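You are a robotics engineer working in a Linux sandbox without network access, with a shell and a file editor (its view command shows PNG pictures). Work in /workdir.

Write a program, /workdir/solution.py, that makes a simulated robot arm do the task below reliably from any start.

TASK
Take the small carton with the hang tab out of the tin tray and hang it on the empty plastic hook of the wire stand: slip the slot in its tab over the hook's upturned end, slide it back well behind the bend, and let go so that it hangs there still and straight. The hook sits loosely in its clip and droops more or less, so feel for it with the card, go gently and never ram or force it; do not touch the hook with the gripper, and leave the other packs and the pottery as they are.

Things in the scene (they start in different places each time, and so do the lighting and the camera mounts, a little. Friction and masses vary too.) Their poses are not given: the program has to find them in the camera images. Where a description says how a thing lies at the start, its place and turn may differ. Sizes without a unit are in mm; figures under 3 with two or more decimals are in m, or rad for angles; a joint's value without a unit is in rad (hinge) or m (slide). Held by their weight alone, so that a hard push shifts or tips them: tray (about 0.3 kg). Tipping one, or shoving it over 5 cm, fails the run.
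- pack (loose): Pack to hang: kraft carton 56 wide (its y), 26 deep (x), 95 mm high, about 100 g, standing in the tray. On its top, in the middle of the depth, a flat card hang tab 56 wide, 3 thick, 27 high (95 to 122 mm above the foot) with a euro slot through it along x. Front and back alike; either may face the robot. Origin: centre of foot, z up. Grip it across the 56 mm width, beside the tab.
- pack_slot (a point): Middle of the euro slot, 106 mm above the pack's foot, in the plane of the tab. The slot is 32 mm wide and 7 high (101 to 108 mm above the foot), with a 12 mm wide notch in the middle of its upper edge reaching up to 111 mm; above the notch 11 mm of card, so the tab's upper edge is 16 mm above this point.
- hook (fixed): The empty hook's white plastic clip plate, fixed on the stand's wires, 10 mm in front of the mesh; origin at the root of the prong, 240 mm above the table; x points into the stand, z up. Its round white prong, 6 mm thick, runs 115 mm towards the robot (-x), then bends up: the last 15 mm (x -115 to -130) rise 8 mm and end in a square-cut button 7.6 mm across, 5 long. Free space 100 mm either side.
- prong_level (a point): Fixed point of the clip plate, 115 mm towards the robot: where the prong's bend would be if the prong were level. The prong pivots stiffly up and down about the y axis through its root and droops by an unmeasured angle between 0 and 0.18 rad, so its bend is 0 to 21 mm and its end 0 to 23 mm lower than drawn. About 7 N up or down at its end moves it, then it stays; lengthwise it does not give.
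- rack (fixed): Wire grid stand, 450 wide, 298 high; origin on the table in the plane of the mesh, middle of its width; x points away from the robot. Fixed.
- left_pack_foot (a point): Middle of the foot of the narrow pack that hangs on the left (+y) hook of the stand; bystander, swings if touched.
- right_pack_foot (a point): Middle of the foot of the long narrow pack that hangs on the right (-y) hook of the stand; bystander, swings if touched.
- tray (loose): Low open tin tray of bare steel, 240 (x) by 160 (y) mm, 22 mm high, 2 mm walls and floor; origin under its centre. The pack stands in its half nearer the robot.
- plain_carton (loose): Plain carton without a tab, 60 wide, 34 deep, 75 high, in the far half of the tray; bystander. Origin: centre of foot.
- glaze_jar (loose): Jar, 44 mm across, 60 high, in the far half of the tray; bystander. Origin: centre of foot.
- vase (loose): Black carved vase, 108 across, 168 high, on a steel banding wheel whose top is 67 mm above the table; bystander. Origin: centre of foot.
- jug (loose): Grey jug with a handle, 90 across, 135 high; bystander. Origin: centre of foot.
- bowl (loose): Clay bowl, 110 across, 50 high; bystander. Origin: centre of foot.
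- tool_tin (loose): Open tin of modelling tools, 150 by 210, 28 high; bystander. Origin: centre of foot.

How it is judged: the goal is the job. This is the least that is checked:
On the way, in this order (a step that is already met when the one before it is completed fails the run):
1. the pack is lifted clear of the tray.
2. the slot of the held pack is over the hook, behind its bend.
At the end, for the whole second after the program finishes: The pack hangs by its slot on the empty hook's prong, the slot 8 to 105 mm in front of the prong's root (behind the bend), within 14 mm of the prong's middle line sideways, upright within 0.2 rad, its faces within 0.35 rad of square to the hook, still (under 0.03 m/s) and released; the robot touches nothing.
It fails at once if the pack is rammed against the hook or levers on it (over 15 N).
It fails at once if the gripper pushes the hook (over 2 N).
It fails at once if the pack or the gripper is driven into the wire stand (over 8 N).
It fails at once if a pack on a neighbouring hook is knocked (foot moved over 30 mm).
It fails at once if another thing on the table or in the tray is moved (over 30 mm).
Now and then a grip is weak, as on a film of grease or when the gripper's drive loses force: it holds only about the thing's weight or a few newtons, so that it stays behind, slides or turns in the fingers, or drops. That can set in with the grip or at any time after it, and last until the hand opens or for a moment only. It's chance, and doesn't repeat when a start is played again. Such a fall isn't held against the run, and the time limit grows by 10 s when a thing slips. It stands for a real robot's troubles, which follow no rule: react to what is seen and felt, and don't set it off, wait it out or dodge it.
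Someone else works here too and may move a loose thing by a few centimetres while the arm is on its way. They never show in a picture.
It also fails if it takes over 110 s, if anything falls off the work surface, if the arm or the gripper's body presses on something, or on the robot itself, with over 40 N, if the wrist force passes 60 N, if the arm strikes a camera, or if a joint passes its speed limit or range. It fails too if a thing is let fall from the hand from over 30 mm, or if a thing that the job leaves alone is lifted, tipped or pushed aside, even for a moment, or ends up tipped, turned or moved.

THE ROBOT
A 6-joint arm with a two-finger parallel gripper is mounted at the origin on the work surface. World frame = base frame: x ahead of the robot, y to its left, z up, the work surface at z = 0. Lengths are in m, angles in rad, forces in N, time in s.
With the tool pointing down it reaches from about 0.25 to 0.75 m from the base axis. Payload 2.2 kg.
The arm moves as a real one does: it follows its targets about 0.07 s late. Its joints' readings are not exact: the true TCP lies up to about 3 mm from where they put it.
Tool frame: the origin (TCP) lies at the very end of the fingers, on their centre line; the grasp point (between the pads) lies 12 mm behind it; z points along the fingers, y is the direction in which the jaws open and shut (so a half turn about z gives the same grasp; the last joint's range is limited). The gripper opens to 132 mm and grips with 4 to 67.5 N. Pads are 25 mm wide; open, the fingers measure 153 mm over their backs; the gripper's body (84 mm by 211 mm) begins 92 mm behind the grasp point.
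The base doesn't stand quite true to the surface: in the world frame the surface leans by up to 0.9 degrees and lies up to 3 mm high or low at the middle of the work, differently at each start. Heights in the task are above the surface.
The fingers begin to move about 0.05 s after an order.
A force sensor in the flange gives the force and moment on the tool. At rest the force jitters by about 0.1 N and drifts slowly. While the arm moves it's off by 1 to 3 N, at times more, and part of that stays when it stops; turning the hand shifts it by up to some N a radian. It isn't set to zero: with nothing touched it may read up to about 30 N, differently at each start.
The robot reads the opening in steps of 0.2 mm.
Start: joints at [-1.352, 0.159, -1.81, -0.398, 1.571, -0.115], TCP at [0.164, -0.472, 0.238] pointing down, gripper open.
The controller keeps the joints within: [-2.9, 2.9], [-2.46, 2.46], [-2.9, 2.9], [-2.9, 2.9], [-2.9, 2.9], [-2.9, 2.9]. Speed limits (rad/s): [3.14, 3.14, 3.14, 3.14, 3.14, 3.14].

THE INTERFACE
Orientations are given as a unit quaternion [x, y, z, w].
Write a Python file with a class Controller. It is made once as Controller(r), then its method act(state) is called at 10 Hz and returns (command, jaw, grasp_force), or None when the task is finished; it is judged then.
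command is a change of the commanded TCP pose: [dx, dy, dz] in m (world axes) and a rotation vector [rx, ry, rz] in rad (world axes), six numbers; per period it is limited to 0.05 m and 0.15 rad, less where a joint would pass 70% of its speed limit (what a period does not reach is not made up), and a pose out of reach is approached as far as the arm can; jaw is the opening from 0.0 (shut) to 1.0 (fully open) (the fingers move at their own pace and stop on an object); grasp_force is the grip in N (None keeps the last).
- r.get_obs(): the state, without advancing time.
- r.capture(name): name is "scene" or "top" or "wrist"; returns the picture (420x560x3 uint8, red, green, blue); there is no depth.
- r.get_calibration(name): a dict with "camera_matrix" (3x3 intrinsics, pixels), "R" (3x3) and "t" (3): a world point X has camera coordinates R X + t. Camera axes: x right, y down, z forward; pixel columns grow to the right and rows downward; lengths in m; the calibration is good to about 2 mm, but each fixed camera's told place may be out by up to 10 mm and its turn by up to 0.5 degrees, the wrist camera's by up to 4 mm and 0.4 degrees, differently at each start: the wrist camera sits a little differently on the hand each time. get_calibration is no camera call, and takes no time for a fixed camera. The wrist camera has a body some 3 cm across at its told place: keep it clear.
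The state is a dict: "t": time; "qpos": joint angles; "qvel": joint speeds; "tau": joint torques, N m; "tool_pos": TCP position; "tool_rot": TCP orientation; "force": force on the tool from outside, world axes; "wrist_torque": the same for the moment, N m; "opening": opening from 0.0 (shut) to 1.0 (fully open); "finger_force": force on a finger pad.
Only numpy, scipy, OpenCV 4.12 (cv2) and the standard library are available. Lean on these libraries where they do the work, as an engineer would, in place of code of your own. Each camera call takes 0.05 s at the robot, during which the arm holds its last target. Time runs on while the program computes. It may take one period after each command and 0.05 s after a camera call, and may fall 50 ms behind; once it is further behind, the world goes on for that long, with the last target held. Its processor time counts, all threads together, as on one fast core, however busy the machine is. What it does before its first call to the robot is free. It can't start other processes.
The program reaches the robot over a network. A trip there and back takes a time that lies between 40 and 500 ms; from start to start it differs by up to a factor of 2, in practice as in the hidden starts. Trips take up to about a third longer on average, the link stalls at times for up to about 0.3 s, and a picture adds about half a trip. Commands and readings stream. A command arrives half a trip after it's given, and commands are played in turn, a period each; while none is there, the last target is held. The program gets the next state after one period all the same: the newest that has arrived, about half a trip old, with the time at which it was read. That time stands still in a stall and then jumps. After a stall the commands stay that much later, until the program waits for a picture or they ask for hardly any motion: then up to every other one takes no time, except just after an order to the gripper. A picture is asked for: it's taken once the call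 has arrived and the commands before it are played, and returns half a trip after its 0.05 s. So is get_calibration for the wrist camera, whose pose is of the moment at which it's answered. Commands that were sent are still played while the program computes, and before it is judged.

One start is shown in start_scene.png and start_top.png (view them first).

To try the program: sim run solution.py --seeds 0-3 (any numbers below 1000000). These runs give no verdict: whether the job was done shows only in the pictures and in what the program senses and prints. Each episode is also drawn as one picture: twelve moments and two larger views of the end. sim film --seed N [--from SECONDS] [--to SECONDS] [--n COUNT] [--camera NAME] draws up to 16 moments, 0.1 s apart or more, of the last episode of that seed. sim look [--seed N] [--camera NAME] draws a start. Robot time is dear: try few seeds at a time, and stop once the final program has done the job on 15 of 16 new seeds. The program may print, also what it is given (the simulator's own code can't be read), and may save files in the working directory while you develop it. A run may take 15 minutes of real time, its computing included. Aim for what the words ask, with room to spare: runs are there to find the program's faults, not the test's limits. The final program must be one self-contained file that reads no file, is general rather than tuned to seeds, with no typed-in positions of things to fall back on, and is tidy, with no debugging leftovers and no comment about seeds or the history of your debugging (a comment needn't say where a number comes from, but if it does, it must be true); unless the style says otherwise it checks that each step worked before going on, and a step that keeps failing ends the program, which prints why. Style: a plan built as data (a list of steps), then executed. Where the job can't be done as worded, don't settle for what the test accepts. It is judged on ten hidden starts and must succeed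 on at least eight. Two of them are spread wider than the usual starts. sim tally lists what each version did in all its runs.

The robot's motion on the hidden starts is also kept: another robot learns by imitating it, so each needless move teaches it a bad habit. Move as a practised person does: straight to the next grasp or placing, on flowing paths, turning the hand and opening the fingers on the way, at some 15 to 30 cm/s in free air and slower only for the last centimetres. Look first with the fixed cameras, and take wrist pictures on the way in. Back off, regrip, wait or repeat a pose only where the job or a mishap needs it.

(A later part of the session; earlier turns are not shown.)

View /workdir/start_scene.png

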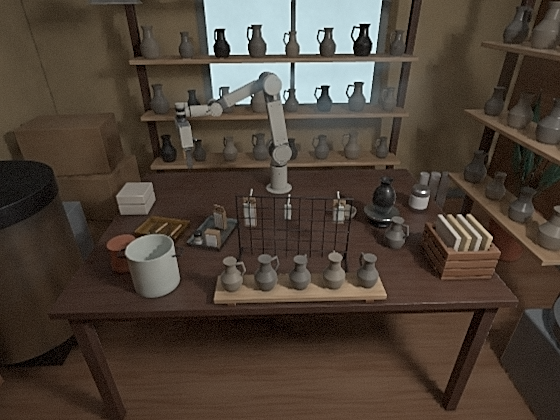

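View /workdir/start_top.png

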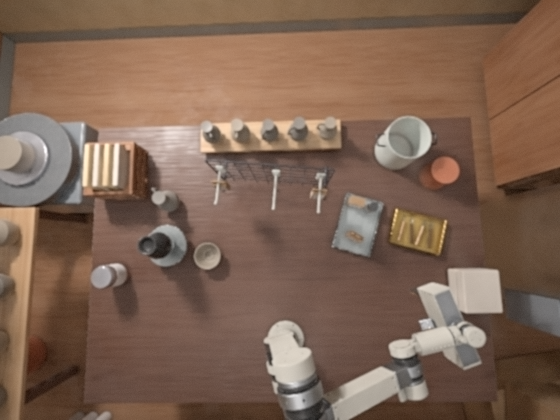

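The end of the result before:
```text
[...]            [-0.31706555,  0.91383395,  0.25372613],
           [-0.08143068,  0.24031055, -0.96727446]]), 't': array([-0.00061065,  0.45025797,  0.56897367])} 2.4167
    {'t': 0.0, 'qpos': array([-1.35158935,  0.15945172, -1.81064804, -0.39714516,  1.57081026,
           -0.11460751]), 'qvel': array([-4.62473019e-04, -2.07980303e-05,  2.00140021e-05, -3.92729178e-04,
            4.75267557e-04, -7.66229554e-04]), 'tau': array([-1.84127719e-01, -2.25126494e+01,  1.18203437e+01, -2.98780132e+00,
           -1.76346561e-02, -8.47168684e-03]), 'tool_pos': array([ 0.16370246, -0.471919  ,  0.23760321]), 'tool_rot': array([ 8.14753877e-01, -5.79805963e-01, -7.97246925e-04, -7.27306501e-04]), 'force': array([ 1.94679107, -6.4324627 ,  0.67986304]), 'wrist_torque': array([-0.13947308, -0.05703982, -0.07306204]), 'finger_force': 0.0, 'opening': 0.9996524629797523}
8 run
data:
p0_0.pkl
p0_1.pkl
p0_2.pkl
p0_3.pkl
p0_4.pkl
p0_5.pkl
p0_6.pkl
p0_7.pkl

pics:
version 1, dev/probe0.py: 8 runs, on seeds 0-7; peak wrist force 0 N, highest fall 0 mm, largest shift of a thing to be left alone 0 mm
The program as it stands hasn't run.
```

```bash
cd /workdir; cat > dev/v0.py <<'E'
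import pickle,cv2,numpy as np
from scipy.spatial.transform import Rotation as Rot
D=[pickle.load(open(f'data/p0_{k}.pkl','rb')) for k in range(8)]
def mont(ims,n): return np.vstack([np.hstack(ims[i:i+n]) for i in range(0,len(ims),n)])[...,::-1]
cv2.imwrite('pics/a.png',mont([d['top'] for d in D[:6]],3))
cv2.imwrite('pics/b.png',mont([cv2.resize(d['top'][120:300,170:450],None,fx=3.4,fy=3.4,interpolation=cv2.INTER_CUBIC) for d in D[:6]],2))
cv2.imwrite('pics/c.png',mont([cv2.resize(d['scene'][170:290,170:400],None,fx=4,fy=4,interpolation=cv2.INTER_CUBIC) for d in D[:6]],2))
cv2.imwrite('pics/d.png',mont([d['wrist'] for d in D[:2]],2))
for d in D[:3]:
  for n in ['top','scene','wrist']:
    c=d[n+'_cal'];print(n,-c['R'].T@c['t'])
  Rt=Rot.from_quat(d['st']['tool_rot']).as_matrix()
  print(Rt.T@(-c['R'].T@c['t']-d['st']['tool_pos']),'\n',Rt.T@c['R'].T, '\n',Rt)
E
python3 dev/v0.py
```

View /workdir/pics/a.png

View /workdir/pics/b.png

View /workdir/pics/c.png

View /workdir/pics/d.png

```text
top [ 0.39699781 -0.00974122  1.31787207]
scene [ 1.86079443 -0.0762506   0.90553506]
wrist [ 0.18855009 -0.54862164  0.43677327]
[ 0.08017406  0.00158646 -0.19932313] 
 [[-3.03889478e-04 -9.68127894e-01 -2.50456160e-01]
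 [ 9.99999001e-01  5.15152331e-05 -1.41247278e-03]
 [ 1.38035660e-03 -2.50456339e-01  9.68126911e-01]] 
 [[ 3.27615508e-01 -9.44811019e-01 -4.66438892e-04]
 [-9.44808774e-01 -3.27615754e-01  2.07344647e-03]
 [-2.11182780e-03 -2.38597661e-04 -9.99997742e-01]]
top [ 0.39190544 -0.01007439  1.32673977]
scene [ 1.85944776 -0.05356699  0.94615023]
wrist [ 0.18851569 -0.54839699  0.43610896]
[ 0.07996067  0.00156571 -0.19867798] 
 [[-3.09610029e-04 -9.67819892e-01 -2.51643718e-01]
 [ 9.99998784e-01  8.49151627e-05 -1.55693231e-03]
 [ 1.52819843e-03 -2.51643894e-01  9.67818689e-01]] 
 [[ 3.27641229e-01 -9.44802098e-01 -4.69384462e-04]
 [-9.44799769e-01 -3.27641471e-01  2.11277240e-03]
 [-2.14994162e-03 -2.48757017e-04 -9.99997658e-01]]
top [ 0.38932109 -0.01772631  1.32109945]
scene [ 1.84885665 -0.06377803  0.96326207]
wrist [ 0.18852135 -0.54839394  0.43610875]
[ 0.07995973  0.00156366 -0.19868502] 
 [[-3.11749092e-04 -9.67820602e-01 -2.51640985e-01]
 [ 9.99998810e-01  7.84588532e-05 -1.54061873e-03]
 [ 1.51078601e-03 -2.51641166e-01  9.67819426e-01]] 
 [[ 3.27653189e-01 -9.44797961e-01 -4.48129009e-04]
 [-9.44795592e-01 -3.27653380e-01  2.13340963e-03]
 [-2.16247205e-03 -2.75628157e-04 -9.99997624e-01]]
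```

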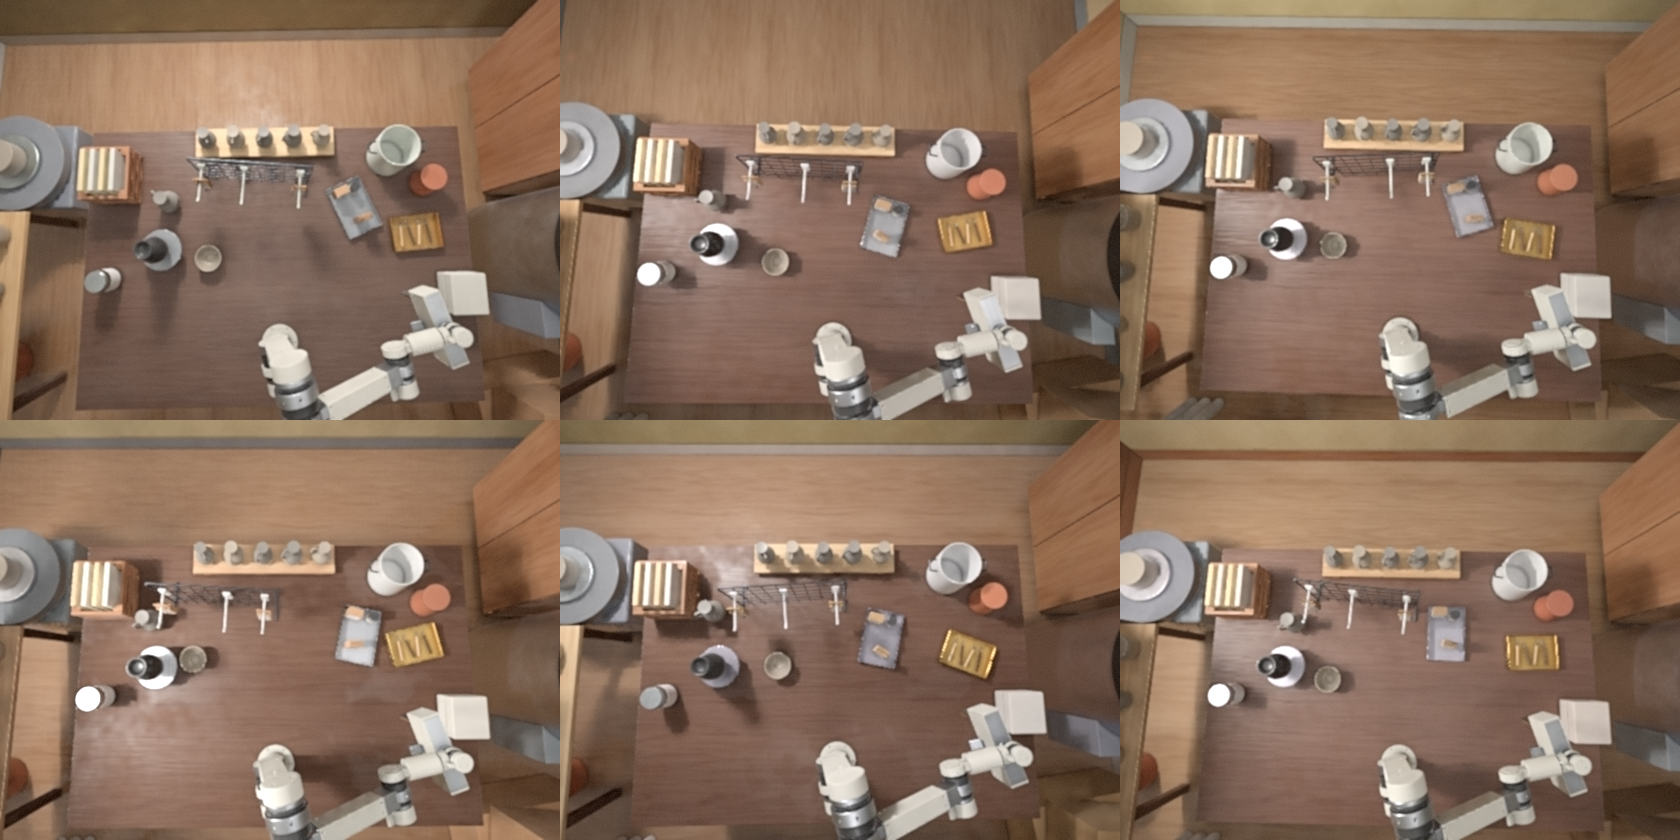

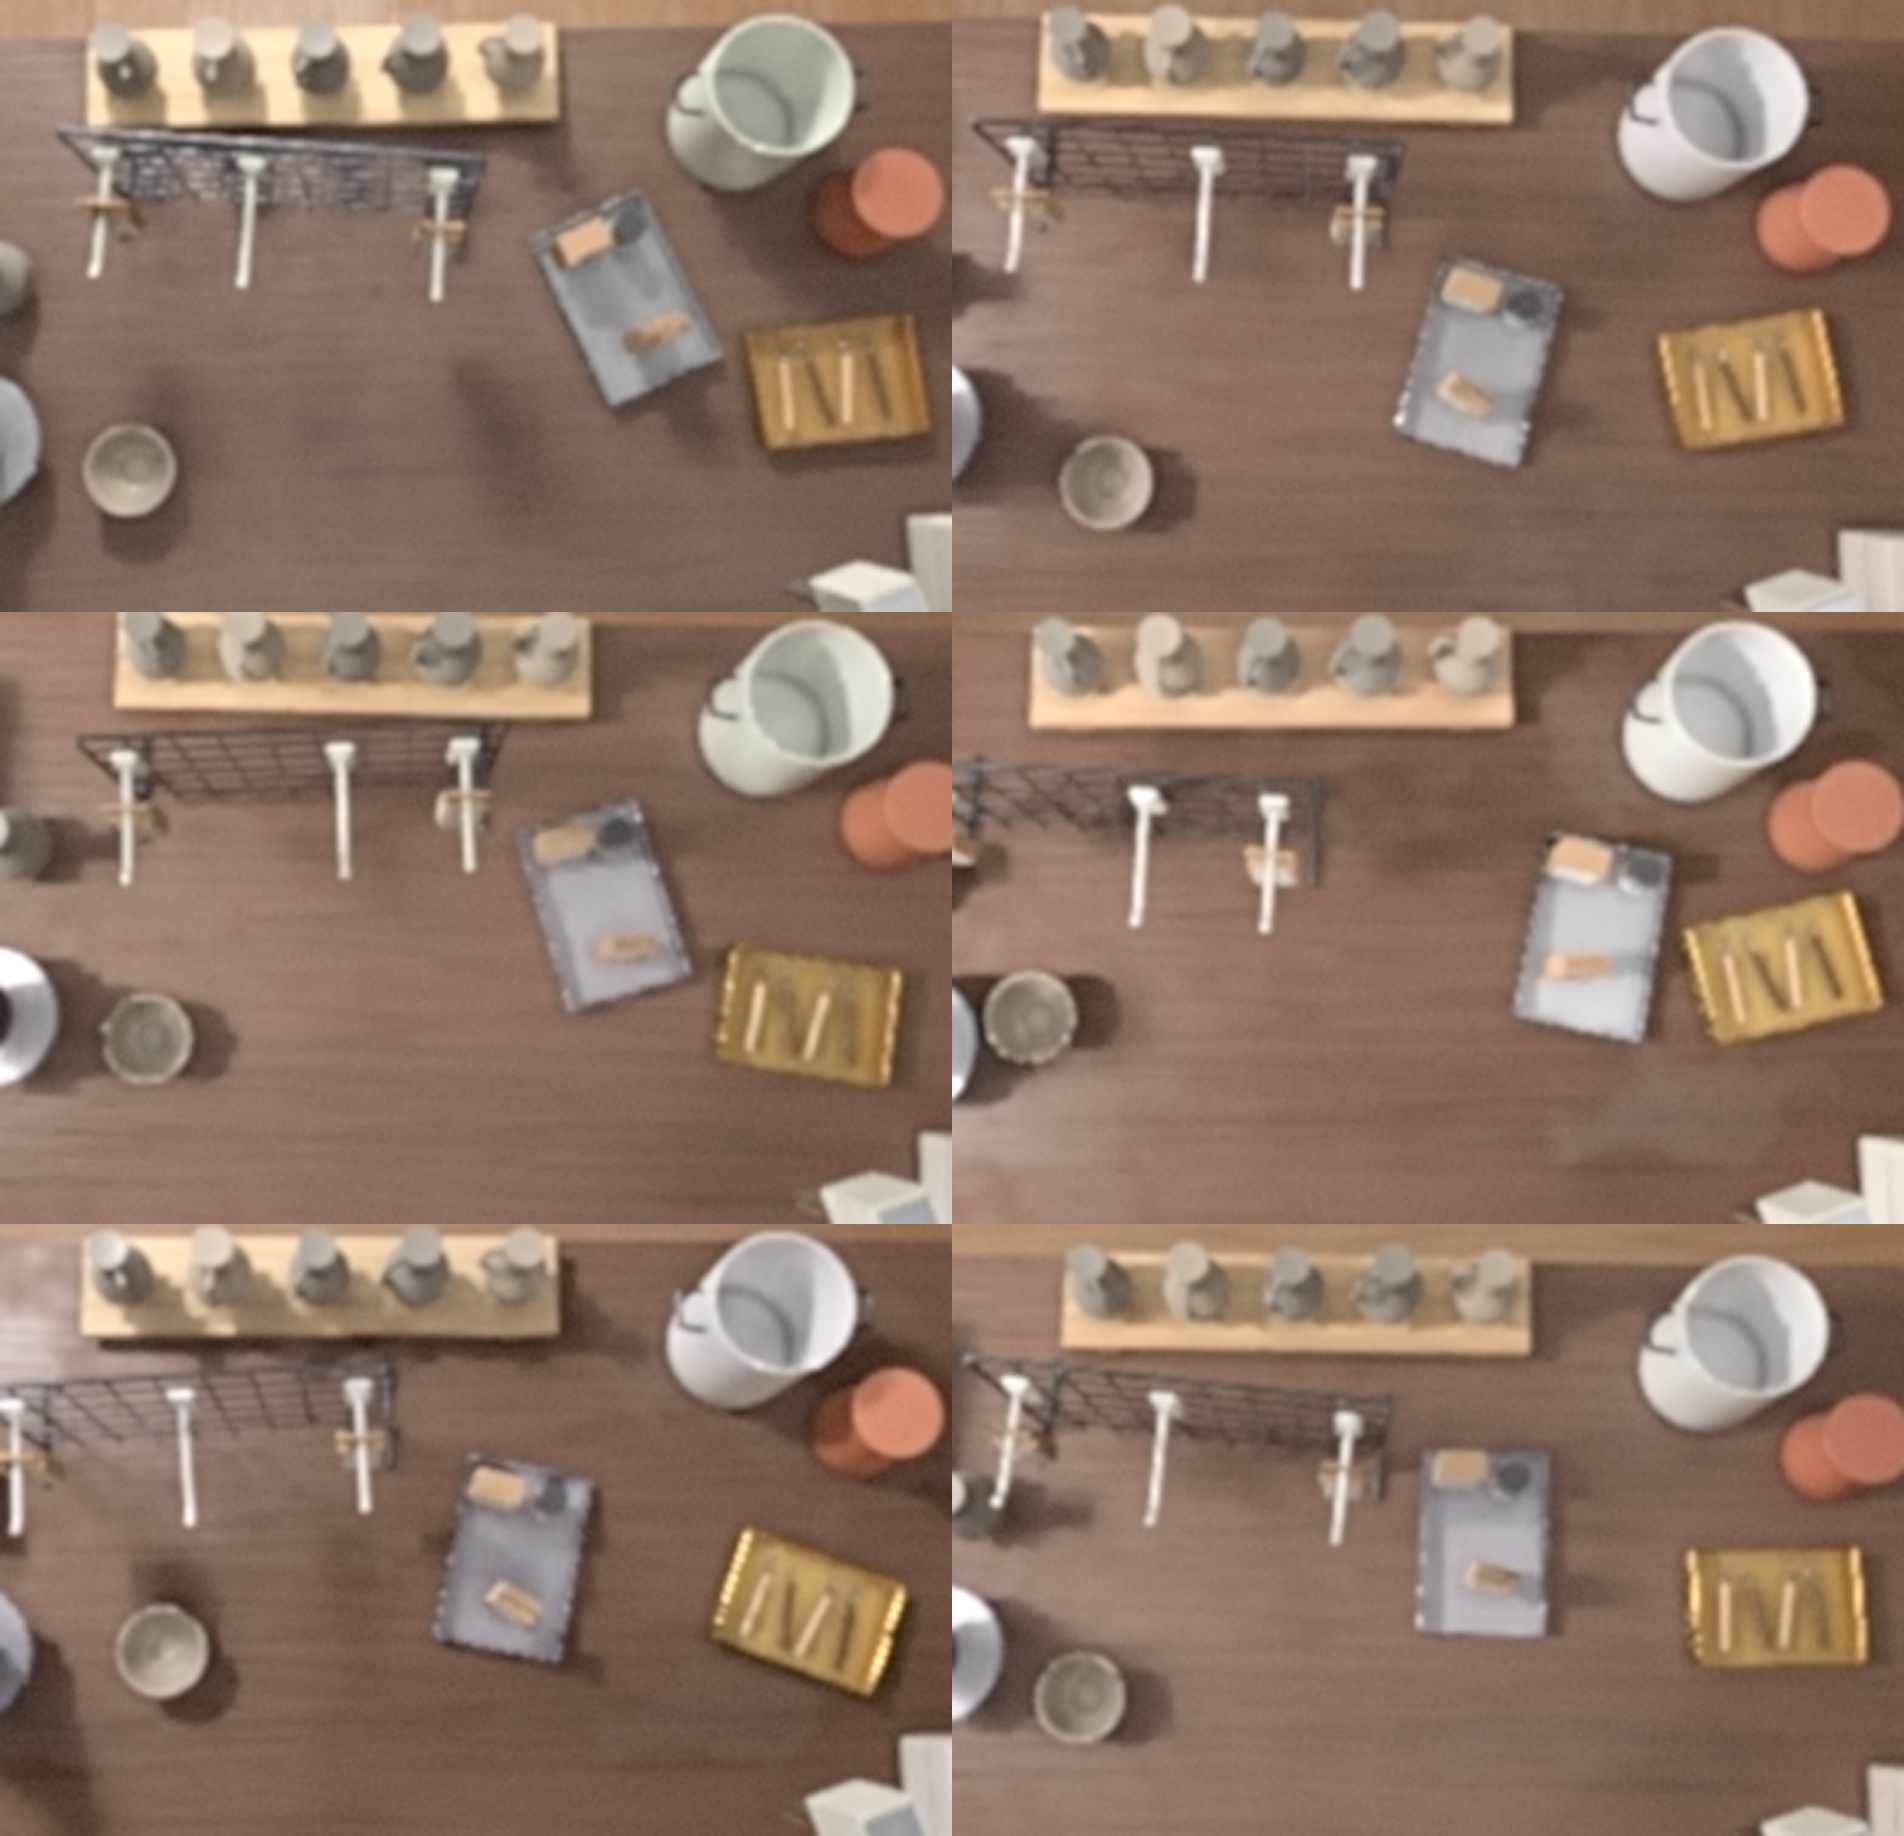

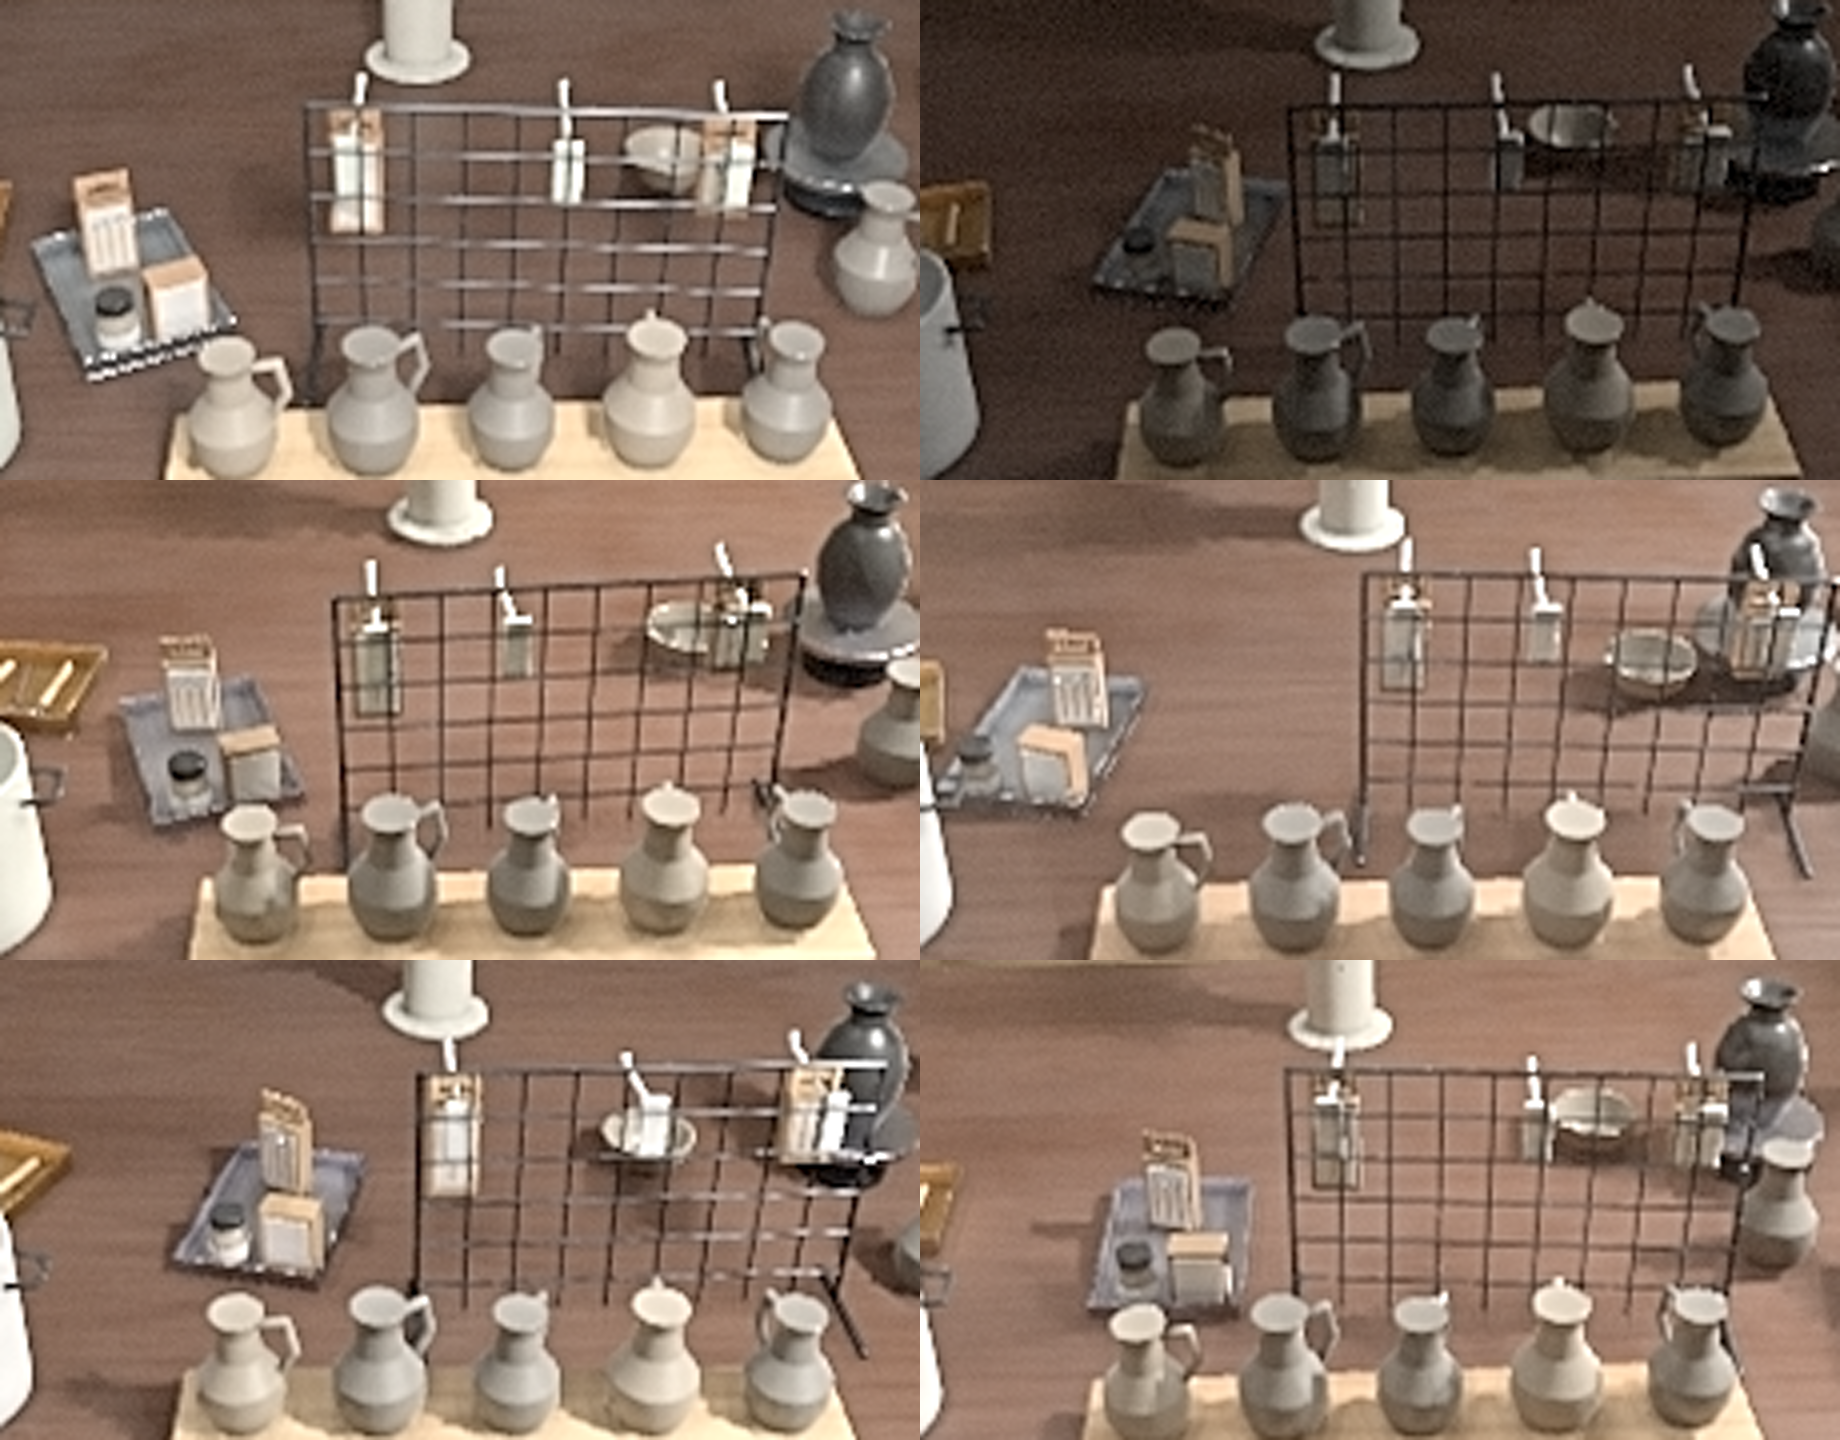

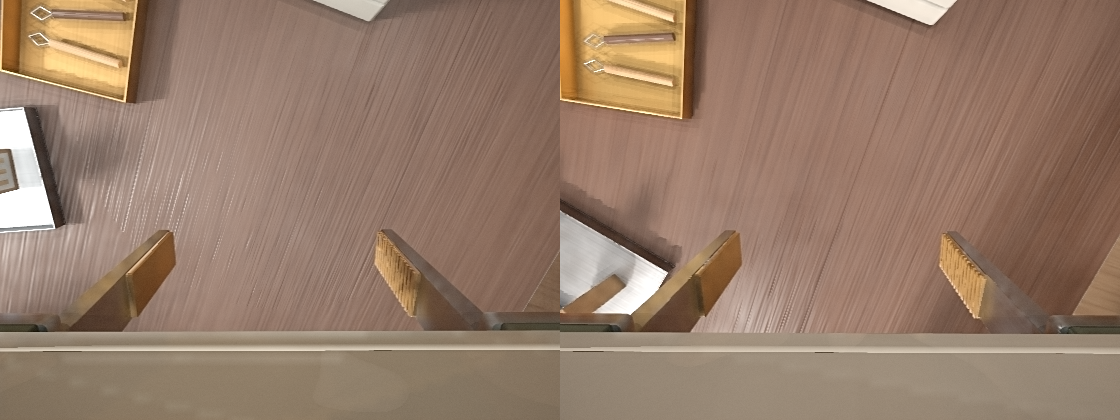

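```bash
cd /workdir; time sim look --seed 10 --camera top; ls -la . pics; python3 -c "
import cv2,glob
for f in glob.glob('pics/*')+glob.glob('*.png'): print(f,cv2.imread(f).shape)"
```

```text
picture: /workdir/pics/look_1.png
.:
total 684
drwxr-xr-x  5 agent agent   4096 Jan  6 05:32 .
drwxr-xr-x 23 root  root    4096 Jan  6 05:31 ..
drwxr-xr-x  2 agent agent   4096 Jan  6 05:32 data
drwxr-xr-x  2 agent agent   4096 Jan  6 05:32 dev
drwxr-xr-x  2 agent agent   4096 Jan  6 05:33 pics
-rw-r--r--  1 agent agent 378413 Jan  1  1970 start_scene.png
-rw-r--r--  1 agent agent 297165 Jan  1  1970 start_top.png

pics:
total 9420
drwxr-xr-x 2 agent agent    4096 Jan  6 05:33 .
drwxr-xr-x 5 agent agent    4096 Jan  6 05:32 ..
-rw-r--r-- 1 agent agent 2077971 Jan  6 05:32 a.png
-rw-r--r-- 1 agent agent 3229554 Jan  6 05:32 b.png
-rw-r--r-- 1 agent agent 3290854 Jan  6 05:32 c.png
-rw-r--r-- 1 agent agent  740524 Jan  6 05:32 d.png
-rw-r--r-- 1 agent agent  290644 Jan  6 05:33 look_1.png
pics/a.png (840, 1680, 3)
pics/c.png (1440, 1840, 3)
pics/d.png (420, 1120, 3)
pics/look_1.png (420, 560, 3)
pics/b.png (1836, 1904, 3)
start_scene.png (420, 560, 3)
start_top.png (420, 560, 3)

real	0m1.631s
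user	0m0.017s
sys	0m0.008s
```

```bash
cd /workdir; mkdir -p looks; for s in $(seq 10 69); do f=$(sim look --seed $s --camera top | sed 's/picture: //'); mv $f looks/top_$s.png; done; python3 -c "
import cv2,numpy as np
ims=[cv2.imread(f'looks/top_{s}.png')[110:310,120:480] for s in range(10,50)]
cv2.imwrite('pics/a.png',np.vstack([np.hstack(ims[i:i+5]) for i in range(0,40,5)]))"
```

View /workdir/pics/a.png

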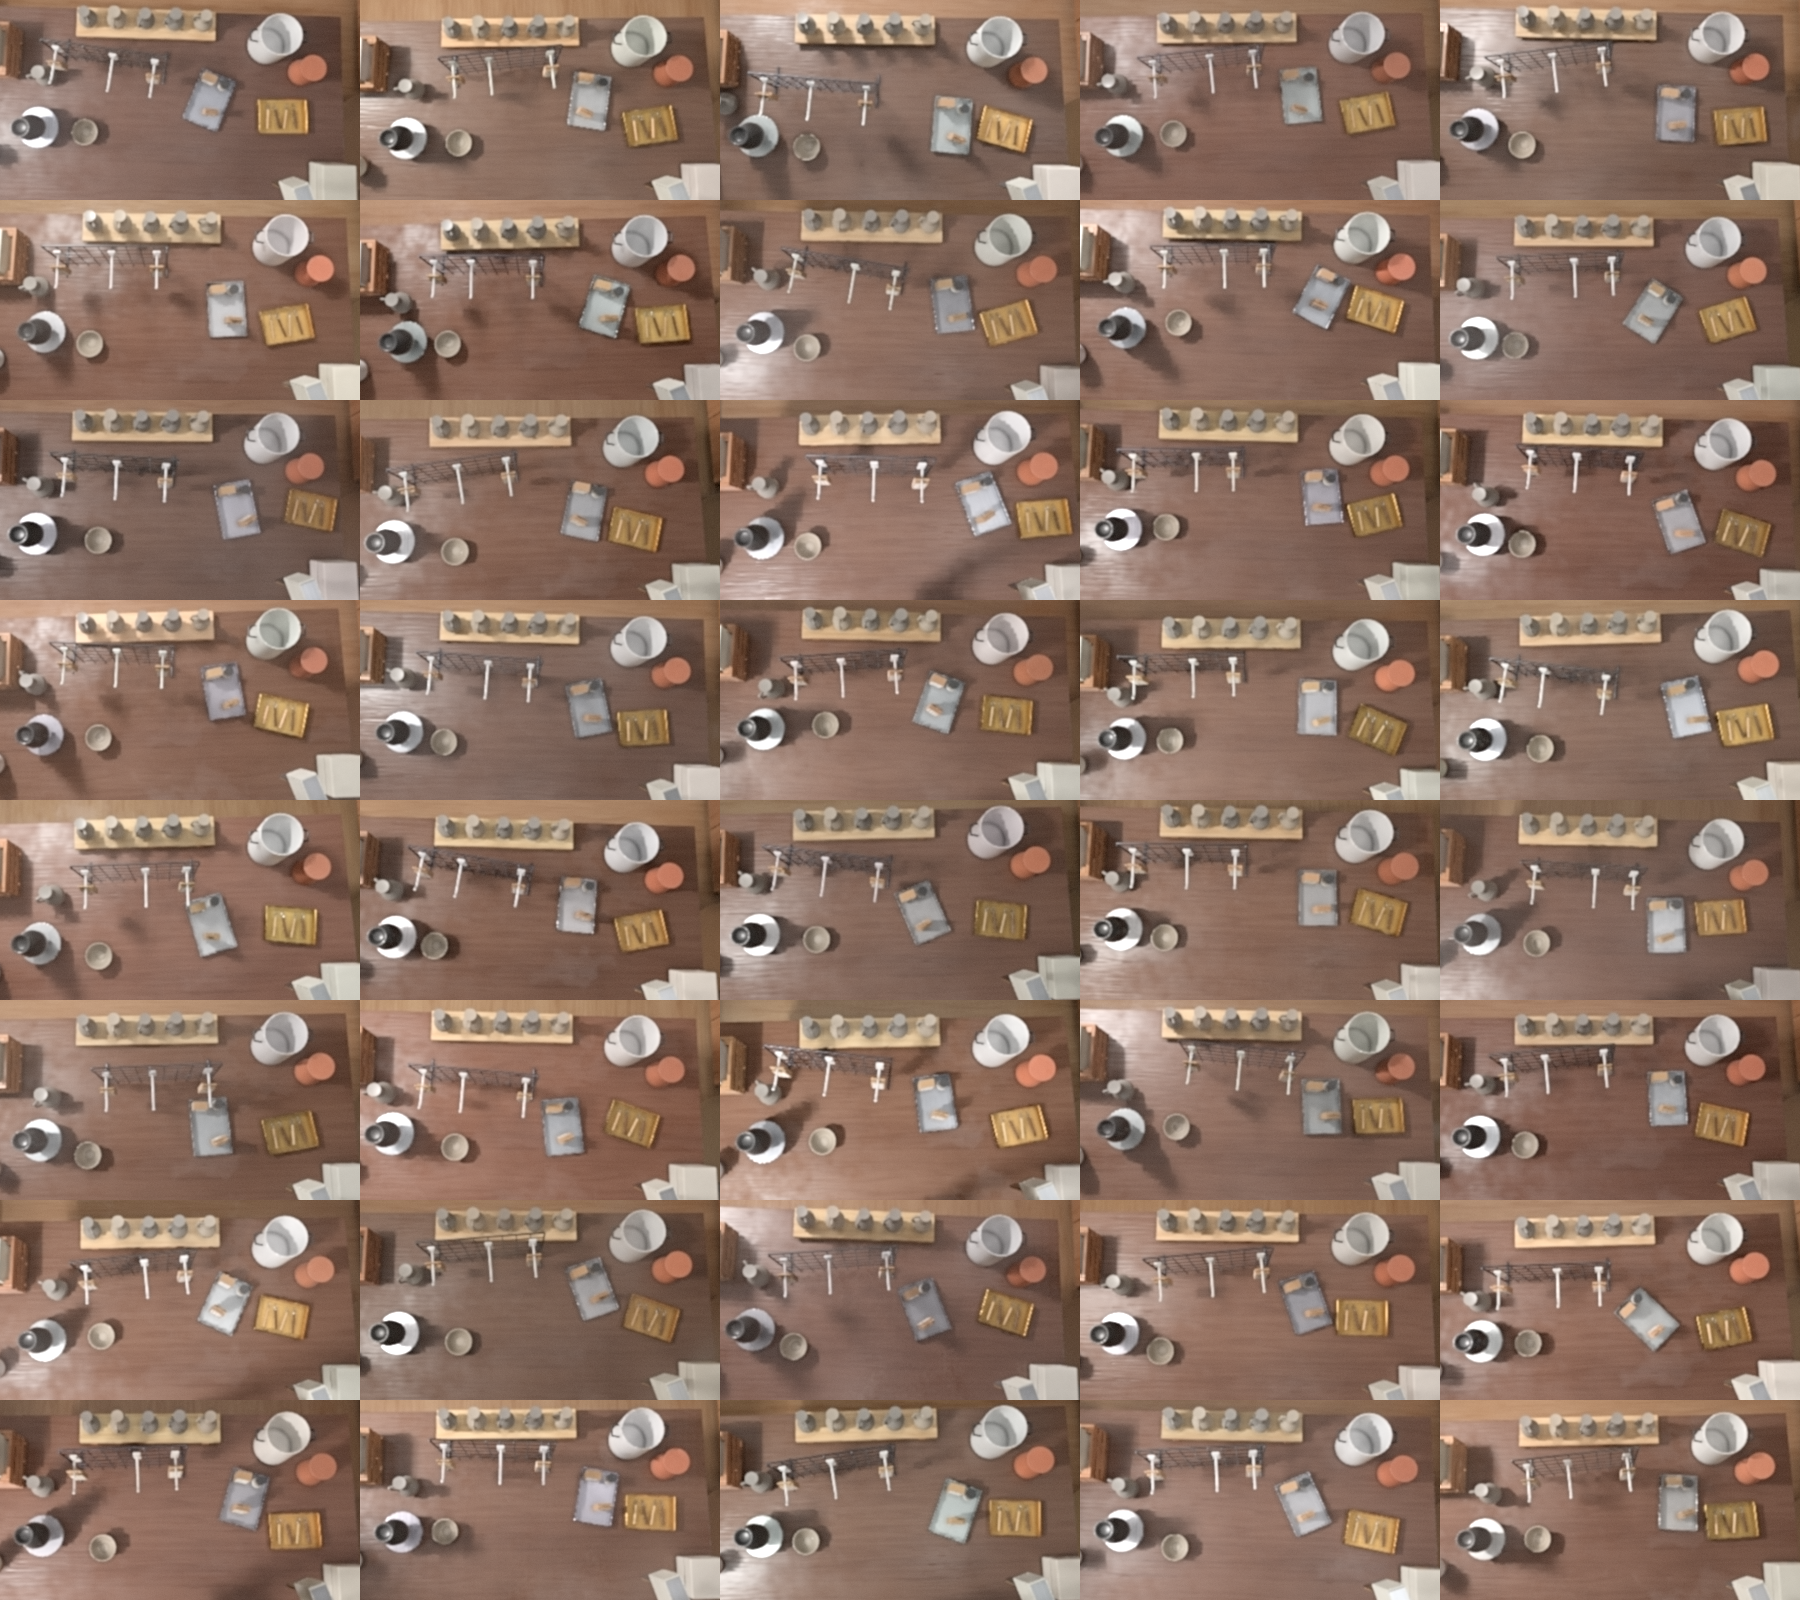

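```bash
cd /workdir; cat > dev/topdet.py <<'E'
import numpy as np, cv2
from scipy import ndimage
from scipy.spatial.transform import Rotation as Rot
class Cam:
    def __init__(s,K,R,t): s.K,s.R,s.t=np.asarray(K),np.asarray(R),np.asarray(t); s.pos=-s.R.T@s.t
    def project(s,X):
        c=(np.asarray(X)@s.R.T+s.t)@s.K.T
        return c[...,:2]/c[...,2:]
CELL=0.003
XS=np.arange(0.15,0.90,CELL); YS=np.arange(-0.7,0.7,CELL)
def plan_view(img,cam,z):
    X,Y=np.meshgrid(XS,YS,indexing='ij')
    uv=cam.project(np.stack([X,Y,np.full_like(X,z)],-1)).astype(np.float32)
    return cv2.remap(img.astype(np.float32),uv[...,0],uv[...,1],cv2.INTER_LINEAR,borderMode=cv2.BORDER_REPLICATE)
def box_kernel(yaw,lx,ly,half,dy=0.):
    g=np.arange(-half,half+1)*CELL
    X,Y=np.meshgrid(g,g,indexing='ij')
    a=X*np.cos(yaw)+Y*np.sin(yaw); b=-X*np.sin(yaw)+Y*np.cos(yaw)-dy
    return (np.clip((lx/2-abs(a))/CELL+.5,0,1)*np.clip((ly/2-abs(b))/CELL+.5,0,1)).astype(np.float32)
def mean_in(m,k): return cv2.filter2D(m,-1,k/k.sum())
def warmth(v): return (v[...,0]-v[...,2])/(v.sum(-1)+30)
def find_tray(img,cam):
    w=warmth(plan_view(img,cam,0.01))
    table=np.median(w)
    grey=np.clip((0.75*table-w)/(0.5*table),0,1).astype(np.float32)
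    best=(-9,)
    for yaw in np.radians(np.arange(-90,90,6)):
        inner=box_kernel(yaw,.24,.16,62); ring=box_kernel(yaw,.29,.21,62)-inner
        s=cv2.filter2D(grey,-1,inner/inner.sum()-ring/ring.sum())
        i,j=np.unravel_index(s.argmax(),s.shape)
        if s[i,j]>best[0]: best=(s[i,j],np.array([XS[i],YS[j]]),yaw)
    return best
def find_hooks(img,cam):
    v=plan_view(img,cam,0.23).min(-1)
    v=np.log(v+10)
    yaws=np.radians(np.arange(-30,31,3)); S=[]
    for yaw in yaws:
        parts=[]
        mid=mean_in(v,box_kernel(yaw,.12,.006,24))
        l=mean_in(v,box_kernel(yaw,.12,.006,24,.015)); r=mean_in(v,box_kernel(yaw,.12,.006,24,-.015))
        S.append(mid-np.maximum(l,r))
    S=np.array(S); s=S.max(0); a=S.argmax(0)
    pk=np.argwhere((s==ndimage.maximum_filter(s,25))&(s>0.15))
    return sorted([(s[i,j],np.array([XS[i],YS[j]]),yaws[a[i,j]]) for i,j in pk],key=lambda h:-h[0])
if __name__=='__main__':
    import pickle
    D=[pickle.load(open(f'data/p0_{k}.pkl','rb')) for k in range(8)]
    mk=lambda c:Cam(c['camera_matrix'],c['R'],c['t'])
    L=[(d['top'],mk(d['top_cal'])) for d in D]+[(cv2.imread(f'looks/top_{s}.png')[...,::-1],mk(D[1]['top_cal'])) for s in range(10,70)]
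    import time
    for k,(im,c) in enumerate(L):
        t=time.time();T=find_tray(im,c);t1=time.time();H=find_hooks(im,c)
        print(k,'%.2f'%T[0],T[1].round(3),round(np.degrees(T[2])),'|',' '.join('%.2f(%.3f %.3f %d)'%(h[0],*h[1],np.degrees(h[2])) for h in H[:5]),'%.2f %.2f'%(t1-t,time.time()-t1))
E
python3 dev/topdet.py
```

```text
0 0.69 [ 0.558 -0.328] 24 | 0.60(0.615 0.137 -6) 0.58(0.594 -0.073 -6) 0.40(0.627 0.299 -6) 0.39(0.717 0.629 0) 0.34(0.783 0.305 3) 0.13 0.43
1 0.72 [ 0.15 -0.7 ] -90 | 0.80(0.633 0.119 -3) 0.72(0.621 -0.052 -3) 0.47(0.738 0.629 0) 0.46(0.648 0.326 -3) 0.33(0.489 -0.568 9) 0.12 0.43
2 0.80 [ 0.15 -0.7 ] -90 | 0.81(0.627 0.041 3) 0.66(0.630 -0.097 3) 0.61(0.612 0.278 3) 0.48(0.684 0.617 0) 0.41(0.411 -0.553 -9) 0.12 0.42
3 0.73 [ 0.534 -0.361] -12 | 0.84(0.618 0.416 -3) 0.77(0.597 0.179 -3) 0.62(0.591 0.041 -3) 0.44(0.747 0.626 0) 0.42(0.747 0.698 0) 0.12 0.42
4 0.73 [ 0.51  -0.199] -12 | 0.63(0.609 -0.004 3) 0.57(0.723 0.617 0) 0.57(0.399 -0.559 -21) 0.57(0.588 0.368 3) 0.56(0.594 0.185 3) 0.13 0.42
5 0.76 [ 0.549 -0.196] 0 | 0.66(0.609 0.191 -6) 0.65(0.594 -0.013 -6) 0.59(0.465 -0.568 0) 0.56(0.618 0.359 -6) 0.50(0.723 0.620 0) 0.12 0.42
6 0.77 [ 0.522 -0.181] 6 | 0.78(0.594 0.251 3) 0.67(0.618 0.473 3) 0.63(0.603 0.095 3) 0.50(0.726 0.698 0) 0.46(0.684 0.623 0) 0.12 0.42
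7 0.68 [ 0.504 -0.385] -6 | 0.63(0.693 0.620 0) 0.63(0.582 0.038 6) 0.51(0.585 -0.163 6) 0.51(0.549 0.212 6) 0.49(0.480 -0.670 9) 0.12 0.42
8 0.70 [ 0.567 -0.241] -24 | 0.74(0.630 0.173 -6) 0.62(0.669 0.386 -6) 0.60(0.618 0.014 -6) 0.56(0.726 0.629 0) 0.45(0.492 -0.565 0) 0.12 0.42
9 0.67 [ 0.567 -0.331] -6 | 0.69(0.645 -0.139 6) 0.66(0.621 0.095 6) 0.59(0.708 0.596 0) 0.56(0.702 0.668 0) 0.49(0.609 0.233 6) 0.13 0.43
10 0.76 [ 0.15 -0.7 ] -90 | 0.63(0.522 0.245 -3) 0.58(0.507 0.041 -3) 0.54(0.732 0.635 0) 0.49(0.537 0.419 -3) 0.37(0.708 0.575 0) 0.13 0.42
11 0.80 [ 0.15 -0.7 ] -90 | 0.70(0.630 0.092 6) 0.68(0.651 -0.070 6) 0.58(0.681 0.617 3) 0.51(0.699 0.560 3) 0.37(0.723 0.698 0) 0.13 0.42
12 0.66 [ 0.15 -0.7 ] -90 | 0.67(0.654 -0.031 6) 0.63(0.756 0.635 0) 0.63(0.732 0.575 0) 0.61(0.627 0.152 9) 0.58(0.603 0.347 9) 0.12 0.42
13 0.69 [ 0.528 -0.319] 0 | 0.59(0.642 -0.004 0) 0.55(0.738 0.674 0) 0.53(0.738 0.599 0) 0.46(0.645 0.167 0) 0.38(0.621 0.371 0) 0.12 0.41
14 0.69 [ 0.15 -0.7 ] -90 | 0.73(0.690 0.596 3) 0.69(0.606 -0.064 0) 0.68(0.687 0.668 3) 0.61(0.663 0.536 3) 0.51(0.606 0.167 0) 0.12 0.43
15 0.66 [ 0.549 -0.343] 6 | 0.60(0.594 0.089 -9) 0.56(0.723 0.608 0) 0.47(0.570 -0.064 -9) 0.45(0.492 -0.583 14) 0.43(0.651 0.308 -9) 0.12 0.42
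16 0.64 [ 0.582 -0.385] -24 | 0.67(0.645 0.044 3) 0.66(0.651 -0.106 0) 0.45(0.717 0.596 0) 0.40(0.717 0.668 0) 0.35(0.492 -0.613 -18) 0.12 0.42
17 0.74 [ 0.519 -0.256] -30 | 0.80(0.612 0.077 3) 0.73(0.627 -0.064 3) 0.54(0.714 0.632 3) 0.46(0.618 0.314 6) 0.24(0.486 -0.553 21) 0.13 0.41
18 0.60 [ 0.528 -0.361] 12 | 0.85(0.606 0.149 0) 0.70(0.612 0.344 -3) 0.67(0.597 -0.037 -3) 0.52(0.738 0.647 3) 0.32(0.489 -0.667 -12) 0.12 0.42
19 0.75 [ 0.519 -0.307] -12 | 0.72(0.600 0.209 12) 0.65(0.618 0.026 9) 0.60(0.567 0.407 9) 0.56(0.666 0.656 3) 0.55(0.714 0.659 3) 0.13 0.43
20 0.56 [0.39  0.512] -78 | 0.69(0.597 0.008 -3) 0.52(0.681 0.614 3) 0.50(0.600 0.212 -3) 0.46(0.594 -0.172 0) 0.34(0.699 0.554 0) 0.12 0.43
21 0.67 [ 0.585 -0.391] 6 | 0.73(0.633 0.149 3) 0.62(0.522 -0.604 12) 0.55(0.636 0.011 3) 0.54(0.753 0.614 0) 0.54(0.651 0.386 3) 0.13 0.42
22 0.65 [ 0.474 -0.376] 18 | 0.97(0.630 0.077 -3) 0.73(0.621 -0.127 -3) 0.61(0.699 0.602 0) 0.56(0.654 0.251 -3) 0.50(0.735 0.677 0) 0.13 0.42
23 0.67 [ 0.612 -0.304] 6 | 0.62(0.648 0.149 -3) 0.61(0.705 0.617 3) 0.56(0.642 -0.022 -3) 0.38(0.696 0.557 3) 0.30(0.660 0.347 -3) 0.13 0.43
24 0.74 [ 0.15 -0.7 ] -90 | 0.80(0.609 0.110 -3) 0.64(0.603 -0.052 -3) 0.59(0.744 0.611 0) 0.57(0.630 0.323 -3) 0.40(0.450 -0.565 3) 0.12 0.42
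25 0.69 [ 0.558 -0.286] -18 | 0.68(0.627 0.128 6) 0.59(0.765 0.602 0) 0.59(0.597 0.299 3) 0.54(0.627 -0.076 6) 0.48(0.765 0.680 0) 0.12 0.40
26 0.63 [ 0.537 -0.37 ] 0 | 0.74(0.597 0.380 3) 0.67(0.609 0.158 3) 0.58(0.717 0.596 0) 0.50(0.618 0.008 3) 0.47(0.705 0.668 3) 0.12 0.41
27 0.52 [ 0.15 -0.7 ] 0 | 0.65(0.588 0.200 -3) 0.60(0.705 0.608 3) 0.59(0.555 -0.031 -6) 0.59(0.609 0.344 -6) 0.44(0.471 -0.652 9) 0.12 0.42
28 0.64 [ 0.15 -0.7 ] -90 | 0.66(0.573 0.035 3) 0.62(0.579 -0.121 3) 0.58(0.678 0.629 3) 0.45(0.651 0.698 0) 0.41(0.621 0.566 3) 0.12 0.42
29 0.75 [ 0.546 -0.274] -6 | 0.74(0.618 0.215 -9) 0.69(0.582 -0.010 -9) 0.58(0.627 0.365 -9) 0.51(0.690 0.635 0) 0.40(0.759 -0.700 0) 0.12 0.42
30 0.67 [ 0.513 -0.214] 24 | 0.69(0.639 0.194 -3) 0.69(0.702 0.638 3) 0.57(0.636 0.377 -6) 0.56(0.603 -0.004 -6) 0.44(0.474 -0.559 -6) 0.12 0.41
31 0.62 [ 0.15 -0.7 ] -90 | 0.76(0.645 0.185 0) 0.70(0.642 0.389 0) 0.59(0.648 0.005 0) 0.51(0.765 0.620 0) 0.41(0.768 0.698 0) 0.12 0.41
32 0.68 [ 0.459 -0.316] 0 | 0.71(0.573 0.005 -3) 0.59(0.741 0.614 0) 0.57(0.588 0.233 -3) 0.53(0.567 -0.142 -3) 0.30(0.483 -0.478 -6) 0.12 0.40
33 0.67 [ 0.15 -0.7 ] -90 | 0.77(0.567 0.011 3) 0.65(0.582 -0.202 3) 0.54(0.669 0.626 3) 0.50(0.567 0.185 3) 0.38(0.414 -0.511 -3) 0.12 0.40
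34 0.70 [ 0.453 -0.208] 6 | 0.75(0.543 -0.034 -3) 0.74(0.564 0.200 -3) 0.62(0.744 0.656 0) 0.46(0.567 0.350 -3) 0.40(0.750 0.698 0) 0.12 0.41
35 0.68 [ 0.555 -0.268] 6 | 0.69(0.612 0.185 -6) 0.60(0.642 0.371 -6) 0.56(0.717 0.611 3) 0.54(0.600 -0.007 -6) 0.50(0.474 -0.625 12) 0.12 0.42
36 0.68 [ 0.15 -0.7 ] -12 | 0.67(0.636 -0.010 -6) 0.63(0.624 -0.202 -6) 0.59(0.753 0.605 0) 0.52(0.756 0.680 0) 0.43(0.660 0.176 -6) 0.12 0.40
37 0.70 [ 0.579 -0.325] 0 | 0.82(0.633 0.185 9) 0.80(0.651 -0.037 6) 0.65(0.681 0.626 3) 0.60(0.681 0.698 0) 0.59(0.636 0.338 6) 0.12 0.40
38 0.74 [ 0.555 -0.31 ] -24 | 0.74(0.606 0.035 6) 0.57(0.582 0.257 6) 0.54(0.624 -0.115 6) 0.51(0.711 0.602 3) 0.47(0.687 0.674 3) 0.12 0.40
39 0.57 [ 0.621 -0.346] 18 | 0.74(0.675 0.098 6) 0.70(0.690 -0.070 6) 0.64(0.675 0.314 6) 0.59(0.741 0.635 0) 0.32(0.723 0.572 0) 0.12 0.41
40 0.68 [ 0.531 -0.22 ] 18 | 0.58(0.468 -0.571 -18) 0.58(0.618 0.173 6) 0.56(0.642 -0.043 6) 0.50(0.726 0.650 0) 0.49(0.603 0.338 3) 0.12 0.39
41 0.69 [ 0.15 -0.7 ] -90 | 0.78(0.612 0.089 6) 0.67(0.639 -0.100 6) 0.58(0.738 0.632 0) 0.56(0.486 -0.565 -3) 0.43(0.495 -0.382 -3) 0.11 0.40
42 0.71 [ 0.486 -0.232] 48 | 0.80(0.576 0.140 3) 0.66(0.564 0.362 3) 0.63(0.585 -0.013 3) 0.55(0.468 -0.565 12) 0.55(0.498 0.362 -3) 0.12 0.41
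43 0.66 [ 0.573 -0.4  ] -18 | 0.70(0.636 0.068 3) 0.54(0.738 0.614 0) 0.46(0.639 -0.076 3) 0.41(0.615 0.305 3) 0.32(0.441 -0.610 3) 0.12 0.41
44 0.67 [ 0.897 -0.505] 0 | 0.81(0.666 0.059 0) 0.59(0.666 -0.106 0) 0.53(0.744 0.626 3) 0.53(0.735 0.698 0) 0.47(0.675 0.275 0) 0.12 0.41
45 0.67 [ 0.897 -0.514] 0 | 0.80(0.609 0.158 9) 0.62(0.726 0.629 3) 0.59(0.645 -0.040 9) 0.52(0.609 0.341 9) 0.50(0.678 0.698 0) 0.12 0.41
46 0.68 [ 0.15 -0.7 ] -90 | 0.82(0.642 0.074 3) 0.63(0.618 0.311 3) 0.62(0.642 -0.070 3) 0.52(0.762 0.608 0) 0.27(0.426 0.464 -3) 0.12 0.41
47 0.67 [ 0.15 -0.7 ] -90 | 0.73(0.606 0.098 9) 0.73(0.639 -0.124 6) 0.60(0.591 0.251 6) 0.58(0.708 0.608 3) 0.44(0.450 -0.517 -6) 0.12 0.41
48 0.80 [ 0.15 -0.7 ] -90 | 0.83(0.624 0.266 -6) 0.79(0.654 0.467 -9) 0.61(0.489 -0.568 9) 0.60(0.603 0.086 -9) 0.53(0.741 0.644 3) 0.12 0.43
49 0.67 [ 0.15 -0.7 ] 84 | 0.69(0.600 0.221 9) 0.59(0.579 0.386 6) 0.50(0.735 0.620 0) 0.47(0.630 0.014 9) 0.46(0.513 0.380 3) 0.12 0.42
50 0.68 [ 0.15 -0.7 ] 84 | 0.74(0.612 0.161 6) 0.63(0.591 0.350 6) 0.57(0.630 -0.028 6) 0.54(0.519 -0.565 14) 0.51(0.717 0.641 3) 0.12 0.41
51 0.67 [ 0.543 -0.274] 12 | 0.79(0.642 0.161 -3) 0.73(0.657 0.365 -6) 0.66(0.621 -0.016 -6) 0.65(0.720 0.659 3) 0.29(0.516 -0.547 -12) 0.12 0.42
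52 0.64 [ 0.567 -0.352] 12 | 0.78(0.612 0.173 -3) 0.73(0.528 -0.607 3) 0.66(0.594 -0.034 -3) 0.61(0.615 0.347 -3) 0.60(0.735 0.632 3) 0.13 0.42
53 0.62 [ 0.537 -0.391] -18 | 0.63(0.681 0.020 9) 0.56(0.645 0.194 9) 0.50(0.444 -0.691 -12) 0.50(0.744 0.617 0) 0.48(0.624 0.389 9) 0.12 0.41
54 0.63 [ 0.588 -0.331] 6 | 0.78(0.654 0.146 0) 0.72(0.645 -0.022 0) 0.65(0.675 0.626 3) 0.62(0.684 0.698 0) 0.44(0.642 0.353 -3) 0.12 0.42
55 0.67 [ 0.15 -0.7 ] 0 | 0.78(0.579 0.362 3) 0.75(0.594 0.158 3) 0.70(0.594 -0.016 3) 0.66(0.474 -0.616 -6) 0.63(0.723 0.608 3) 0.13 0.42
56 0.67 [ 0.489 -0.313] 6 | 0.61(0.711 0.581 0) 0.56(0.678 0.656 0) 0.55(0.576 0.020 -3) 0.52(0.687 0.524 0) 0.43(0.576 0.389 0) 0.12 0.41
57 0.74 [ 0.15 -0.7 ] -90 | 0.81(0.606 0.434 -3) 0.72(0.606 0.206 -3) 0.66(0.588 0.047 -3) 0.55(0.456 -0.598 6) 0.50(0.708 0.653 0) 0.12 0.42
58 0.67 [ 0.519 -0.232] 18 | 0.60(0.609 0.182 0) 0.56(0.615 0.014 0) 0.54(0.627 0.389 0) 0.45(0.753 0.620 0) 0.33(0.753 0.698 0) 0.12 0.41
59 0.79 [ 0.15 -0.7 ] -90 | 0.70(0.621 0.383 -9) 0.68(0.591 0.242 -9) 0.62(0.723 0.626 0) 0.56(0.726 0.698 0) 0.54(0.564 0.011 -9) 0.12 0.41
60 0.68 [ 0.594 -0.271] 18 | 0.78(0.627 0.170 9) 0.61(0.606 0.323 6) 0.60(0.651 -0.049 6) 0.58(0.687 0.629 3) 0.31(0.375 0.698 0) 0.12 0.42
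61 0.65 [ 0.525 -0.277] -6 | 0.64(0.729 0.659 3) 0.63(0.573 0.332 6) 0.63(0.600 0.128 6) 0.42(0.618 -0.052 6) 0.33(0.195 -0.508 24) 0.12 0.41
62 0.62 [ 0.15 -0.7 ] -90 | 0.57(0.621 -0.070 6) 0.56(0.597 0.128 6) 0.49(0.714 0.632 3) 0.41(0.579 0.314 6) 0.35(0.687 0.569 3) 0.12 0.41
63 0.63 [ 0.483 -0.226] -12 | 0.98(0.540 0.329 6) 0.81(0.570 0.146 6) 0.54(0.591 -0.049 6) 0.52(0.720 0.629 0) 0.42(0.762 0.698 0) 0.12 0.40
64 0.62 [ 0.573 -0.328] -6 | 0.71(0.630 0.077 0) 0.68(0.636 -0.088 0) 0.53(0.735 0.605 0) 0.53(0.735 0.680 0) 0.32(0.642 0.293 0) 0.12 0.40
65 0.65 [ 0.507 -0.217] 6 | 0.68(0.624 0.413 -6) 0.66(0.606 0.245 -3) 0.54(0.690 0.641 0) 0.49(0.600 0.032 -6) 0.42(0.726 0.680 0) 0.12 0.41
66 0.62 [ 0.54  -0.262] 18 | 0.86(0.600 0.119 6) 0.66(0.609 -0.046 6) 0.58(0.576 0.332 3) 0.54(0.663 0.602 3) 0.45(0.660 0.674 3) 0.12 0.41
67 0.75 [ 0.15 -0.7 ] -90 | 0.62(0.654 0.086 3) 0.61(0.669 -0.052 3) 0.61(0.738 0.614 3) 0.47(0.642 0.323 3) 0.42(0.714 0.554 3) 0.12 0.41
```

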